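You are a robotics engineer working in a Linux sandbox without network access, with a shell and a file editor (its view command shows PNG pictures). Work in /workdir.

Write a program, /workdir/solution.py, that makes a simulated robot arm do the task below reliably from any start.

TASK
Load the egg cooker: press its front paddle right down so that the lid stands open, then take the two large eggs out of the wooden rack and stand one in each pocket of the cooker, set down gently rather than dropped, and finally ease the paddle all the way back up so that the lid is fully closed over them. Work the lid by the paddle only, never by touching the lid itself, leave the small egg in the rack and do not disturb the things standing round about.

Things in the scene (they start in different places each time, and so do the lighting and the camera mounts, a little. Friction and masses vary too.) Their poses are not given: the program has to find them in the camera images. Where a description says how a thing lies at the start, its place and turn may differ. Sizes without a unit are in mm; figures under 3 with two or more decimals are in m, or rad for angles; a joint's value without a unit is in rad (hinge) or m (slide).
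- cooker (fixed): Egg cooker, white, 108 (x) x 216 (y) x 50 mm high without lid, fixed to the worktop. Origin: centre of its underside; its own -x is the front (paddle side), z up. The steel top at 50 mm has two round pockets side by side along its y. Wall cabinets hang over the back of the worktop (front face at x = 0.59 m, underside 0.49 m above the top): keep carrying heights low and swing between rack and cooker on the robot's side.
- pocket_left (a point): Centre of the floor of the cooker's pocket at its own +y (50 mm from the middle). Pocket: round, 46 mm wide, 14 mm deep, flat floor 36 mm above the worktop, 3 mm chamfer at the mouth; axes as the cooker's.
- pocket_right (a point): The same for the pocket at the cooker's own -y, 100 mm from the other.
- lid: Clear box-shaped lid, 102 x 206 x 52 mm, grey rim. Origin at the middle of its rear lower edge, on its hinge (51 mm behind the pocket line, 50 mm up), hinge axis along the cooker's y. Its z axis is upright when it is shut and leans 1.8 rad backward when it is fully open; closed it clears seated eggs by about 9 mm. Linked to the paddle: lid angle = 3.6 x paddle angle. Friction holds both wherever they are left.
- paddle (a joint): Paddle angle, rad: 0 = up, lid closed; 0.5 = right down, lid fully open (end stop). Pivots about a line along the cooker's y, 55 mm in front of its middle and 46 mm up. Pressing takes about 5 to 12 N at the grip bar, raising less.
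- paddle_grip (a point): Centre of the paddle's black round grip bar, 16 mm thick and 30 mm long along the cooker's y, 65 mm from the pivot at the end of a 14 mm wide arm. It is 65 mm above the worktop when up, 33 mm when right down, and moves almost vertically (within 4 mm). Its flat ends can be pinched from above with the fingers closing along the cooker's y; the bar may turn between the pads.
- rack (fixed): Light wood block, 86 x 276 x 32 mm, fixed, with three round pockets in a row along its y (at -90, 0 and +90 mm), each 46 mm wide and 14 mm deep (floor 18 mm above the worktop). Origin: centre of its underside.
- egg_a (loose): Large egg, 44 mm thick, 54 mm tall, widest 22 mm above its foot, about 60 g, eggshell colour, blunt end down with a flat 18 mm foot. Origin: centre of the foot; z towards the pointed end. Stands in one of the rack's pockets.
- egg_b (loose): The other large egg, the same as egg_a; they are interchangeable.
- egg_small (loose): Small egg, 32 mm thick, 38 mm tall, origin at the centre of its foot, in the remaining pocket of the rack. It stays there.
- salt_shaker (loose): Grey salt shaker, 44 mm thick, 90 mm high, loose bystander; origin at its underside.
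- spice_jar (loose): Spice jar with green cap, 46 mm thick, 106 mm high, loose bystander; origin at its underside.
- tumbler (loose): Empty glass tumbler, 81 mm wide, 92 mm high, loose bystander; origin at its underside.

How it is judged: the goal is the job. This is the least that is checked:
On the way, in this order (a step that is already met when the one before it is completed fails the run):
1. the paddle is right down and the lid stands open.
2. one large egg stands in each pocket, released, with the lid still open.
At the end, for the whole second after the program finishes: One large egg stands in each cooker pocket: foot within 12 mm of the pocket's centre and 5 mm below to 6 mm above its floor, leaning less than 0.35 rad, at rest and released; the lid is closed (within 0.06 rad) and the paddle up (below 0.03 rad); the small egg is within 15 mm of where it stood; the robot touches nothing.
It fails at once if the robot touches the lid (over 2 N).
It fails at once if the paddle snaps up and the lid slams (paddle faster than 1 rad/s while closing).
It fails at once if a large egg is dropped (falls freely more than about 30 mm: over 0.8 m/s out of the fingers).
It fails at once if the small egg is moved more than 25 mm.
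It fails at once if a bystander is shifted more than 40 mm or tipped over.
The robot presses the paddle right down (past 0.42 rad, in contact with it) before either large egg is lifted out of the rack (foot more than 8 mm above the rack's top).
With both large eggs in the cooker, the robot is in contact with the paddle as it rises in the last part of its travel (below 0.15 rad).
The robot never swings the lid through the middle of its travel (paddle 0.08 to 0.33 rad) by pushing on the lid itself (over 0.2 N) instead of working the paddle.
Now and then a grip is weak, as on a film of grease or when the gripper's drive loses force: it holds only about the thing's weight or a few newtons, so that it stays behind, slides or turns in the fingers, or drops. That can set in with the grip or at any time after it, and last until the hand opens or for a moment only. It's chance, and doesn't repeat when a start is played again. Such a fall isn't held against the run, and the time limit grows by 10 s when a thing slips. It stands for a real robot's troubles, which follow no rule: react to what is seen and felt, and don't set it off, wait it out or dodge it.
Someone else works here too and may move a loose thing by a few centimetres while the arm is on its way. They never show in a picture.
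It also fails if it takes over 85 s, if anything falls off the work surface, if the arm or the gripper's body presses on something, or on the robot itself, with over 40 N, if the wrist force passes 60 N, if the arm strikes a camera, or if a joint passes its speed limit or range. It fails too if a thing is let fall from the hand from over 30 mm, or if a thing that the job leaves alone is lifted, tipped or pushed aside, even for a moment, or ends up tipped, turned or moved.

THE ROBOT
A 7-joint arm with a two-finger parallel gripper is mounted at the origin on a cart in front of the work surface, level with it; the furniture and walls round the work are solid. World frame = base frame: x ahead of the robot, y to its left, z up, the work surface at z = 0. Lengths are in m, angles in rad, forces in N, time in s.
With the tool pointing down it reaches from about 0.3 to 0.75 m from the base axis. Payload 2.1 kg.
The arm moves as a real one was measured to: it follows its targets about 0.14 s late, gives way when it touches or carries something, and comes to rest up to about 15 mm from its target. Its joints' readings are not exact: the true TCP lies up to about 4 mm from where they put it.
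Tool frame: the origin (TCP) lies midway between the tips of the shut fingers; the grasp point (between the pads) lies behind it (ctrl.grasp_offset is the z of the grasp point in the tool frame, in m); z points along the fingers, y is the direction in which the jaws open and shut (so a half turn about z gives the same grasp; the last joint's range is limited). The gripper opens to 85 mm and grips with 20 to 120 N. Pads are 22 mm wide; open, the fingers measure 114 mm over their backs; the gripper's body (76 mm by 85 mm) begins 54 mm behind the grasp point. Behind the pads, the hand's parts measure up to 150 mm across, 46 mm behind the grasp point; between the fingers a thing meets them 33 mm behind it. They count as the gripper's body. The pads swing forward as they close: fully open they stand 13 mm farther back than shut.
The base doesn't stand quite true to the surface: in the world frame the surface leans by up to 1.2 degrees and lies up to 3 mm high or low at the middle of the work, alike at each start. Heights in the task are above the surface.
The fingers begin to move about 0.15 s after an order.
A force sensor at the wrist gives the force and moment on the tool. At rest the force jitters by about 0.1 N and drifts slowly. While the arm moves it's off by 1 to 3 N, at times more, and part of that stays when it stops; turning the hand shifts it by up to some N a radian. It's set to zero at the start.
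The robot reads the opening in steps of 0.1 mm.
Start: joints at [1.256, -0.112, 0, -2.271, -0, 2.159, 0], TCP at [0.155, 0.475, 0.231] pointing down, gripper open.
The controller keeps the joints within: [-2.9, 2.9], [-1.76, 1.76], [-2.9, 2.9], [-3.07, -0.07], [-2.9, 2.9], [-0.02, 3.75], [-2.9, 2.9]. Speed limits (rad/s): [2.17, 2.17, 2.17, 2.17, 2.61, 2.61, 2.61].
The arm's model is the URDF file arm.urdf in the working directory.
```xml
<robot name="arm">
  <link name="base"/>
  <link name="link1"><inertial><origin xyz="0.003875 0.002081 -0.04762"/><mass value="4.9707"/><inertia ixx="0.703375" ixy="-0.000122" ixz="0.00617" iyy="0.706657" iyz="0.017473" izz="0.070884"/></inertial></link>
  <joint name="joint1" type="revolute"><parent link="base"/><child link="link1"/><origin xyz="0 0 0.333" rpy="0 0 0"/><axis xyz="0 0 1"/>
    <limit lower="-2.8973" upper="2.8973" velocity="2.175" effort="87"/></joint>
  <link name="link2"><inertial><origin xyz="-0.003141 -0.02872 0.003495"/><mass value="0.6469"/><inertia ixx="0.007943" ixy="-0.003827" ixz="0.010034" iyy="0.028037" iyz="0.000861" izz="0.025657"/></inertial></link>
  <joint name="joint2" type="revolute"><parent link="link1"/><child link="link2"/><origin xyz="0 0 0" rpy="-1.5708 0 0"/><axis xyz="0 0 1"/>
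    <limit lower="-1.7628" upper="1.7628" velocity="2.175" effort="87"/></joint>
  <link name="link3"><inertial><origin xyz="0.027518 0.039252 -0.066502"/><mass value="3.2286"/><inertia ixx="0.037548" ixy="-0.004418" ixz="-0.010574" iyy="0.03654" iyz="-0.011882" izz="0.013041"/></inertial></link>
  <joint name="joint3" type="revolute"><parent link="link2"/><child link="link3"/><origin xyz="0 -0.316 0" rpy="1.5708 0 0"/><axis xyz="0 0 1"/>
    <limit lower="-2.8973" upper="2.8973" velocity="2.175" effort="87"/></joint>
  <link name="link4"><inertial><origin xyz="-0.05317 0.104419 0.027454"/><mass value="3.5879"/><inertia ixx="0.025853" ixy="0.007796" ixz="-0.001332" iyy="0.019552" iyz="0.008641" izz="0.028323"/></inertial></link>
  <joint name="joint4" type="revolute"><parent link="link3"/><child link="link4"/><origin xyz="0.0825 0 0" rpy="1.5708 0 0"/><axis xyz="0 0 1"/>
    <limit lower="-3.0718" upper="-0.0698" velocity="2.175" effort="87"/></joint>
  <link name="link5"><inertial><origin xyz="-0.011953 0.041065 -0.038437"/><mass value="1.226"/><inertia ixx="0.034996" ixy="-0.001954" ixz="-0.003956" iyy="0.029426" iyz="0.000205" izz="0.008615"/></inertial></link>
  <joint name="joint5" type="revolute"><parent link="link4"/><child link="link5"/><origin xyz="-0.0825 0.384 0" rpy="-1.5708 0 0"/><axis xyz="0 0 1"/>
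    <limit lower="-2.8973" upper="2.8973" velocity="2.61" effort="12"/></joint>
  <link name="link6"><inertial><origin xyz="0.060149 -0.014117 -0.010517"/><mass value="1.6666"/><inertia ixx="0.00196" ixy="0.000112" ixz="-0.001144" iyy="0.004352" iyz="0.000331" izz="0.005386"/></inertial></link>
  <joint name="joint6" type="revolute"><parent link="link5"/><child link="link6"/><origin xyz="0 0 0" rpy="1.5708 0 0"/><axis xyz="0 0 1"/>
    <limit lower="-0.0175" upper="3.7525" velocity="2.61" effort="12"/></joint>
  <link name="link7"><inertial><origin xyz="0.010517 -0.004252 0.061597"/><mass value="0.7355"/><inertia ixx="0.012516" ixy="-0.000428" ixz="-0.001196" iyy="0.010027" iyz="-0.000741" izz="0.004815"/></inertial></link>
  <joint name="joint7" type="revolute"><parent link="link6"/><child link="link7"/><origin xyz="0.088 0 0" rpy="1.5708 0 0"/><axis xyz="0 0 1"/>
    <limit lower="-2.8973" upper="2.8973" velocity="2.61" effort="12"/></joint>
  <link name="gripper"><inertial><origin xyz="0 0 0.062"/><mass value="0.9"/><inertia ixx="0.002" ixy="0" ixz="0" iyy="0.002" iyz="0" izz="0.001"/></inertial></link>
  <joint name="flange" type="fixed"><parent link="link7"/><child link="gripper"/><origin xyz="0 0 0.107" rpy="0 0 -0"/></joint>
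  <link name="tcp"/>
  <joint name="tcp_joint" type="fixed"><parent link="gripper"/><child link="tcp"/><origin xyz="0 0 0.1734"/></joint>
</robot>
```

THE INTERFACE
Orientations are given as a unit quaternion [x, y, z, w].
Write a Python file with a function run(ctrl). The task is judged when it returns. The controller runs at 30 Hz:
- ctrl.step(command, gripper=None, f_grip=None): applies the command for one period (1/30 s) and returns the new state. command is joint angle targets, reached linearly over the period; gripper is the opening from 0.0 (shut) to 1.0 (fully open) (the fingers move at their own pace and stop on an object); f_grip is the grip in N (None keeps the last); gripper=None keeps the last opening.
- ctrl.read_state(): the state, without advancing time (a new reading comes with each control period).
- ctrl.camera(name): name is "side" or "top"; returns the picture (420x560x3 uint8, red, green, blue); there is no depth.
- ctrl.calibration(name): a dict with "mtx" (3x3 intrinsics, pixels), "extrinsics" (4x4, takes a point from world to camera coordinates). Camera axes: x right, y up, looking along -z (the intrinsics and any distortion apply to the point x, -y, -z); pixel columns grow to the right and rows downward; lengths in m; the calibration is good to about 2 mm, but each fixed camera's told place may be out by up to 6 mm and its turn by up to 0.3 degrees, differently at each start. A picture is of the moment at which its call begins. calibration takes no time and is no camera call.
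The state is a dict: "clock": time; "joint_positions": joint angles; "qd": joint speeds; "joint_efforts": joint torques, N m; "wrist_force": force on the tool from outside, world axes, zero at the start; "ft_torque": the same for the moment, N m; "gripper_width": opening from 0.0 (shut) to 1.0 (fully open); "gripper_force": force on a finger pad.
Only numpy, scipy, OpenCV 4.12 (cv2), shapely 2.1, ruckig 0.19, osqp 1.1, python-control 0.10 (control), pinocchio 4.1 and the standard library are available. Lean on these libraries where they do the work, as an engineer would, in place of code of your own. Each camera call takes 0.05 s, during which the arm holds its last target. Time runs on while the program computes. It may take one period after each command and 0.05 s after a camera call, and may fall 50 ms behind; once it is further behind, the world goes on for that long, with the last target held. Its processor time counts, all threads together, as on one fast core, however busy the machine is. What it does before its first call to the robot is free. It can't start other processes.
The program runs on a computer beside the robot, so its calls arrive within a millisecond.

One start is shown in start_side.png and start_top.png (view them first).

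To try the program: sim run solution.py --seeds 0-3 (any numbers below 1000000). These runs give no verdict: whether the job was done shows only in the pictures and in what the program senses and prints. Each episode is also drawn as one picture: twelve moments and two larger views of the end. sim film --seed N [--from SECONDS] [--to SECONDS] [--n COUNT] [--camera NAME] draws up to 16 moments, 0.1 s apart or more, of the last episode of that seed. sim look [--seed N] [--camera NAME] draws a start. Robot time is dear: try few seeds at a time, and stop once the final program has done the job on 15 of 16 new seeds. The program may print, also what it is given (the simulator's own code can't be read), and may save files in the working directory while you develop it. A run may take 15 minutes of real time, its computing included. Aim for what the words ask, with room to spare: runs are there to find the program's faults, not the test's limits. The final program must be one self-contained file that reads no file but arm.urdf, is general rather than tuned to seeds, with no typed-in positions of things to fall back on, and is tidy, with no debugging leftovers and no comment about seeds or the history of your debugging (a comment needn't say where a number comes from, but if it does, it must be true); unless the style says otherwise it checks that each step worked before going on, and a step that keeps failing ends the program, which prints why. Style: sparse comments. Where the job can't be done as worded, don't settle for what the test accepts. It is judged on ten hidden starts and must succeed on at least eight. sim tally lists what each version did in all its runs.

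View /workdir/start_side.png

View /workdir/start_top.png

```bash
cd /workdir; ls -la; sim --help; sim run --help; sim look --help; sim film --help; nproc; which python python3; python3 -V
```

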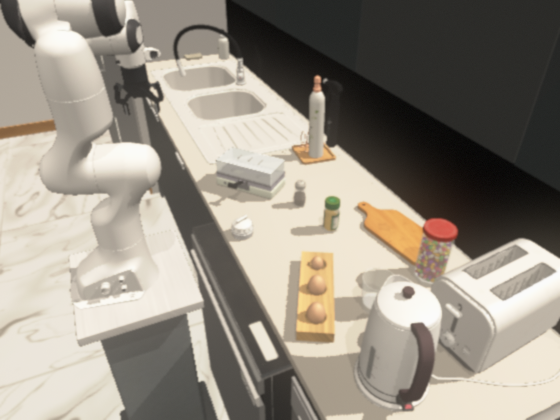

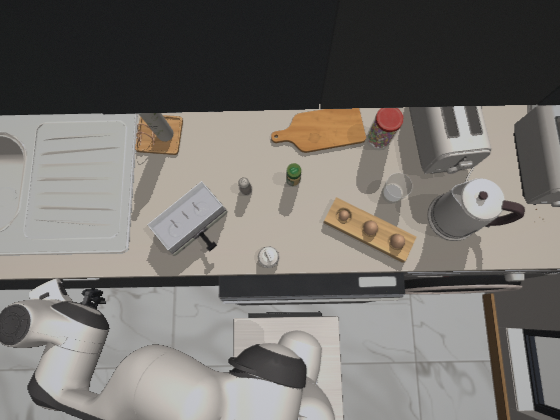

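```text
total 552
drwxr-xr-x  3 agent agent   4096 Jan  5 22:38 .
drwxr-xr-x 23 root  root    4096 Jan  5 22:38 ..
-rw-r--r--  1 agent agent   3563 Jan  1  1970 arm.urdf
drwxr-xr-x  2 agent agent   4096 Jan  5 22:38 pics
-rw-r--r--  1 agent agent 278464 Jan  1  1970 start_side.png
-rw-r--r--  1 agent agent 267595 Jan  1  1970 start_top.png
usage: sim [-h] {run,look,film,tally} ...

positional arguments:
  {run,look,film,tally}

options:
  -h, --help            show this help message and exit
usage: sim run [-h] [--seeds SEEDS] [--film] program

positional arguments:
  program

options:
  -h, --help     show this help message and exit
  --seeds SEEDS
  --film
usage: sim look [-h] [--seed SEED] [--camera CAMERA]

options:
  -h, --help       show this help message and exit
  --seed SEED
  --camera CAMERA
usage: sim film [-h] [--seed SEED] [--from START] [--to STOP] [--n N]
                [--camera CAMERA]

options:
  -h, --help       show this help message and exit
  --seed SEED
  --from START
  --to STOP
  --n N
  --camera CAMERA
4
/bin/python
/bin/python3
Python 3.13.15
```

```bash
cd /workdir; mkdir -p data; cat > grab.py <<'E'
import numpy as np, pickle, time, os
def run(ctrl):
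    d={n:(ctrl.camera(n),ctrl.calibration(n)) for n in('side','top')}
    d['more']={n:[ctrl.camera(n) for _ in range(3)] for n in('side','top')}
    d['s']=ctrl.read_state()
    name='data/g_%d.pkl'%time.time_ns()
    pickle.dump(d,open(name,'wb'))
    print(name,ctrl.grasp_offset,d['s'],d['side'][1],d['top'][1])
E
time sim run grab.py --seeds 0-1; ls data pics; sim look --seed 2; ls pics; sim tally
```

```text
seed 0: ran (1.7 s)
  peaks (forces smoothed over 0.04 s; joint_speed as a share of its limit): {'wrist_N': 0.06, 'joint_speed': 0.0}
  printed:
    data/g_1799188736447620369.pkl -0.0187 {'clock': 0.4, 'joint_positions': array([ 1.25600267e+00, -1.11067395e-01, -1.02780520e-03, -2.27019800e+00,
            3.56657310e-06,  2.15913696e+00, -1.02671699e-05]), 'qd': array([ 2.53698453e-04,  8.18777180e-04,  1.15877304e-03, -7.41845646e-05,
            2.18578664e-04, -4.56073385e-04, -2.61445888e-03]), 'joint_efforts': array([ -0.09102713, -26.40490197,  -0.16852301,  22.39942457,
             0.5801564 ,   2.49706415,  -0.02721977]), 'wrist_force': array([0.03647686, 0.08558746, 0.10948642]), 'ft_torque': array([-0.00529341,  0.00269228, -0.00192018]), 'gripper_force': 0.0, 'gripper_width': 1.0003747072599531} {'mtx': array([[453.08630184,   0.        , 284.0102563 ],
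           [  0.        , 453.08630184, 211.22709903],
           [  0.        ,   0.        ,   1.        ]]), 'extrinsics': array([[ 0.89097643, -0.45314807, -0.02859762, -0.39294287],
           [ 0.28354019,  0.50608993,  0.81454156, -0.18820544],
           [-0.35463497, -0.7338459 ,  0.57939988, -1.18559921],
           [ 0.        ,  0.        ,  0.        ,  1.        ]])} {'mtx': array([[433.99949795,   0.        , 279.70831343],
           [  0.        , 433.99949795, 209.5817095 ],
           [  0.        ,   0.        ,   1.        ]]), 'extrinsics': array([[-0.00418613, -0.99997431, -0.00581846,  0.03704114],
           [ 0.97788387, -0.00531022,  0.20908116, -0.47019984],
           [-0.20910669, -0.00481453,  0.97788098, -1.28520158],
           [ 0.        ,  0.        ,  0.        ,  1.        ]])}
seed 1: ran (1.7 s)
  peaks (forces smoothed over 0.04 s; joint_speed as a share of its limit): {'wrist_N': 0.06, 'joint_speed': 0.0}
  printed:
    data/g_1799188736521028221.pkl -0.0187 {'clock': 0.4, 'joint_positions': array([ 1.25599852e+00, -1.11063629e-01, -1.03325138e-03, -2.27020287e+00,
           -3.32864576e-06,  2.15913166e+00,  7.08105552e-06]), 'qd': array([ 0.00027132, -0.00061106,  0.000289  ,  0.0007416 ,  0.00253907,
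            0.00115695, -0.00069385]), 'joint_efforts': array([ -0.09726495, -26.39610787,  -0.14145915,  22.41614672,
             0.59687146,   2.46310454,  -0.04522638]), 'wrist_force': array([ 0.16555093,  0.01186863, -0.01382588]), 'ft_torque': array([0.00265479, 0.00202557, 0.00408575]), 'gripper_force': 0.0, 'gripper_width': 1.0003747072599531} {'mtx': array([[453.08630184,   0.        , 284.0102563 ],
           [  0.        , 453.08630184, 211.22709903],
           [  0.        ,   0.        ,   1.        ]]), 'extrinsics': array([[ 0.89806933, -0.43951323, -0.01730919, -0.40258688],
           [ 0.27889713,  0.53856546,  0.79508719, -0.16714461],
           [-0.3401292 , -0.7188709 ,  0.60624809, -1.19785684],
           [ 0.        ,  0.        ,  0.        ,  1.        ]])} {'mtx': array([[433.99949795,   0.        , 279.70831343],
           [  0.        , 433.99949795, 209.5817095 ],
           [  0.        ,   0.        ,   1.        ]]), 'extrinsics': array([[-1.89716880e-02, -9.99813183e-01, -3.69792737e-03,
             2.63108563e-02],
           [ 9.82531641e-01, -1.93283409e-02,  1.85089142e-01,
            -4.37289366e-01],
           [-1.85126039e-01, -1.21877191e-04,  9.82714778e-01,
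            -1.29204188e+00],
           [ 0.00000000e+00,  0.00000000e+00,  0.00000000e+00,
             1.00000000e+00]])}
2 run
data:
g_1799188736447620369.pkl
g_1799188736521028221.pkl

pics:
picture: /workdir/pics/look_1.png
look_1.png
version 1, grab.py: 2 runs, on seeds 0-1; peak wrist force 0 N, highest fall 0 mm, largest shift of a thing to be left alone 0 mm
The program as it stands hasn't run.

real	0m7.365s
user	0m0.024s
sys	0m0.008s
```

```bash
cd /workdir; sim run grab.py --seeds 2-13 | grep -E "^seed|data/"; 
```

View /workdir/pics/look_1.png

```text
seed 2: ran (1.7 s)
    data/g_1799188754520887036.pkl -0.0187 {'clock': 0.4, 'joint_positions': array([ 1.25600510e+00, -1.11055459e-01, -1.03156706e-03, -2.27020473e+00,
seed 3: ran (1.7 s)
    data/g_1799188751232224734.pkl -0.0187 {'clock': 0.4, 'joint_positions': array([ 1.25600543e+00, -1.11071242e-01, -1.02512155e-03, -2.27020705e+00,
seed 4: ran (1.7 s)
    data/g_1799188753054928067.pkl -0.0187 {'clock': 0.4, 'joint_positions': array([ 1.25599366e+00, -1.11068120e-01, -1.02862601e-03, -2.27019842e+00,
seed 5: ran (1.7 s)
    data/g_1799188752857724016.pkl -0.0187 {'clock': 0.4, 'joint_positions': array([ 1.25600610e+00, -1.11060283e-01, -1.02628195e-03, -2.27020425e+00,
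seed 6: ran (1.7 s)
    data/g_1799188760518620786.pkl -0.0187 {'clock': 0.4, 'joint_positions': array([ 1.25599981e+00, -1.11060376e-01, -1.03024438e-03, -2.27019668e+00,
seed 7: ran (1.7 s)
    data/g_1799188763746909145.pkl -0.0187 {'clock': 0.4, 'joint_positions': array([ 1.25599370e+00, -1.11063408e-01, -1.03011469e-03, -2.27019704e+00,
seed 8: ran (1.7 s)
    data/g_1799188772465042020.pkl -0.0187 {'clock': 0.4, 'joint_positions': array([ 1.25599842e+00, -1.11063328e-01, -1.02469219e-03, -2.27020364e+00,
seed 9: ran (1.7 s)
    data/g_1799188770691351962.pkl -0.0187 {'clock': 0.4, 'joint_positions': array([ 1.25599749e+00, -1.11069858e-01, -1.03096576e-03, -2.27019028e+00,
seed 10: ran (1.7 s)
    data/g_1799188769117364576.pkl -0.0187 {'clock': 0.4, 'joint_positions': array([ 1.25599878e+00, -1.11064449e-01, -1.02893712e-03, -2.27019980e+00,
seed 11: ran (1.7 s)
    data/g_1799188777925063286.pkl -0.0187 {'clock': 0.4, 'joint_positions': array([ 1.25599800e+00, -1.11064693e-01, -1.03573766e-03, -2.27019646e+00,
seed 12: ran (1.7 s)
    data/g_1799188776779729307.pkl -0.0187 {'clock': 0.4, 'joint_positions': array([ 1.25599664e+00, -1.11072008e-01, -1.03847100e-03, -2.27019809e+00,
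seed 13: ran (1.7 s)
    data/g_1799188778702825172.pkl -0.0187 {'clock': 0.4, 'joint_positions': array([ 1.25600472e+00, -1.11071616e-01, -1.02484211e-03, -2.27020301e+00,
```

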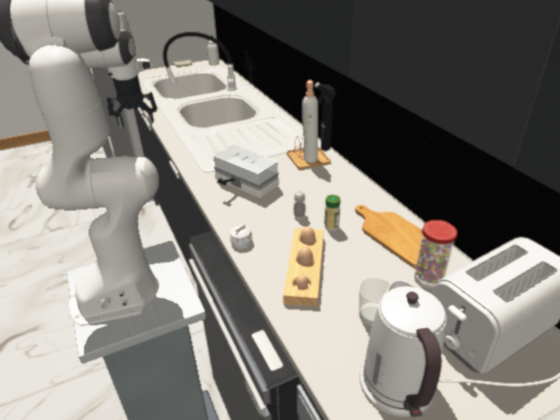

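```bash
cd /workdir/data; ls; i=0; for n in 36447620369 36521028221 54520887036 51232224734 53054928067 52857724016 60518620786 63746909145 72465042020 70691351962 69117364576 77925063286 76779729307 78702825172; do mv g_17991887$n.pkl s$i.pkl; i=$((i+1)); done; cd ..
cat > mont.py <<'E'
import pickle,cv2,numpy as np
D=[pickle.load(open(f'data/s{i}.pkl','rb')) for i in range(14)]
t=[cv2.resize(d['top'][0][120:300,110:470],None,fx=1.6,fy=1.6,interpolation=cv2.INTER_CUBIC) for d in D[:12]]
cv2.imwrite('pics/m_top.png',np.vstack([np.hstack(t[i:i+3]) for i in range(0,12,3)])[...,::-1])
t=[cv2.resize(d['side'][0][120:360,190:410],None,fx=2,fy=2,interpolation=cv2.INTER_CUBIC) for d in D[:12]]
cv2.imwrite('pics/m_side.png',np.vstack([np.hstack(t[i:i+4]) for i in range(0,12,4)])[...,::-1])
d=D[0]
def av(d,n): return np.mean([d[n][0]]+d['more'][n],0).astype(np.uint8)
print(np.std([d['top'][0]]+d['more']['top'],0).mean(),np.std([d['side'][0]]+d['more']['side'],0).mean())
a=cv2.resize(av(d,'top')[160:290,130:440],None,fx=5,fy=5,interpolation=cv2.INTER_CUBIC)
b=cv2.resize(av(d,'side')[130:350,150:460],None,fx=5,fy=5,interpolation=cv2.INTER_CUBIC)
cv2.imwrite('pics/z.png',np.vstack([a,b])[...,::-1])
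for d in D[:3]:
  for n in('side','top'): print(np.linalg.inv(d[n][1]['extrinsics'])[:3,3], d[n][1].keys())
E
python mont.py
```

View /workdir/pics/m_top.png

View /workdir/pics/m_side.png

View /workdir/pics/z.png

```text
g_1799188736447620369.pkl
g_1799188736521028221.pkl
g_1799188751232224734.pkl
g_1799188752857724016.pkl
g_1799188753054928067.pkl
g_1799188754520887036.pkl
g_1799188760518620786.pkl
g_1799188763746909145.pkl
g_1799188769117364576.pkl
g_1799188770691351962.pkl
g_1799188772465042020.pkl
g_1799188776779729307.pkl
g_1799188777925063286.pkl
g_1799188778702825172.pkl
0.48733572717638396 0.4488673905066288
[-0.0169883  -0.95285955  0.82899996] dict_keys(['mtx', 'extrinsics'])
[0.19121165 0.02835568 1.35529963] dict_keys(['mtx', 'extrinsics'])
[ 7.40984827e-04 -9.48028369e-01  8.52124511e-01] dict_keys(['mtx', 'extrinsics'])
[0.1909592  0.01769639 1.35074346] dict_keys(['mtx', 'extrinsics'])
[ 0.00578867 -0.95304676  0.84714458] dict_keys(['mtx', 'extrinsics'])
[0.17741442 0.00997177 1.37964615] dict_keys(['mtx', 'extrinsics'])
```

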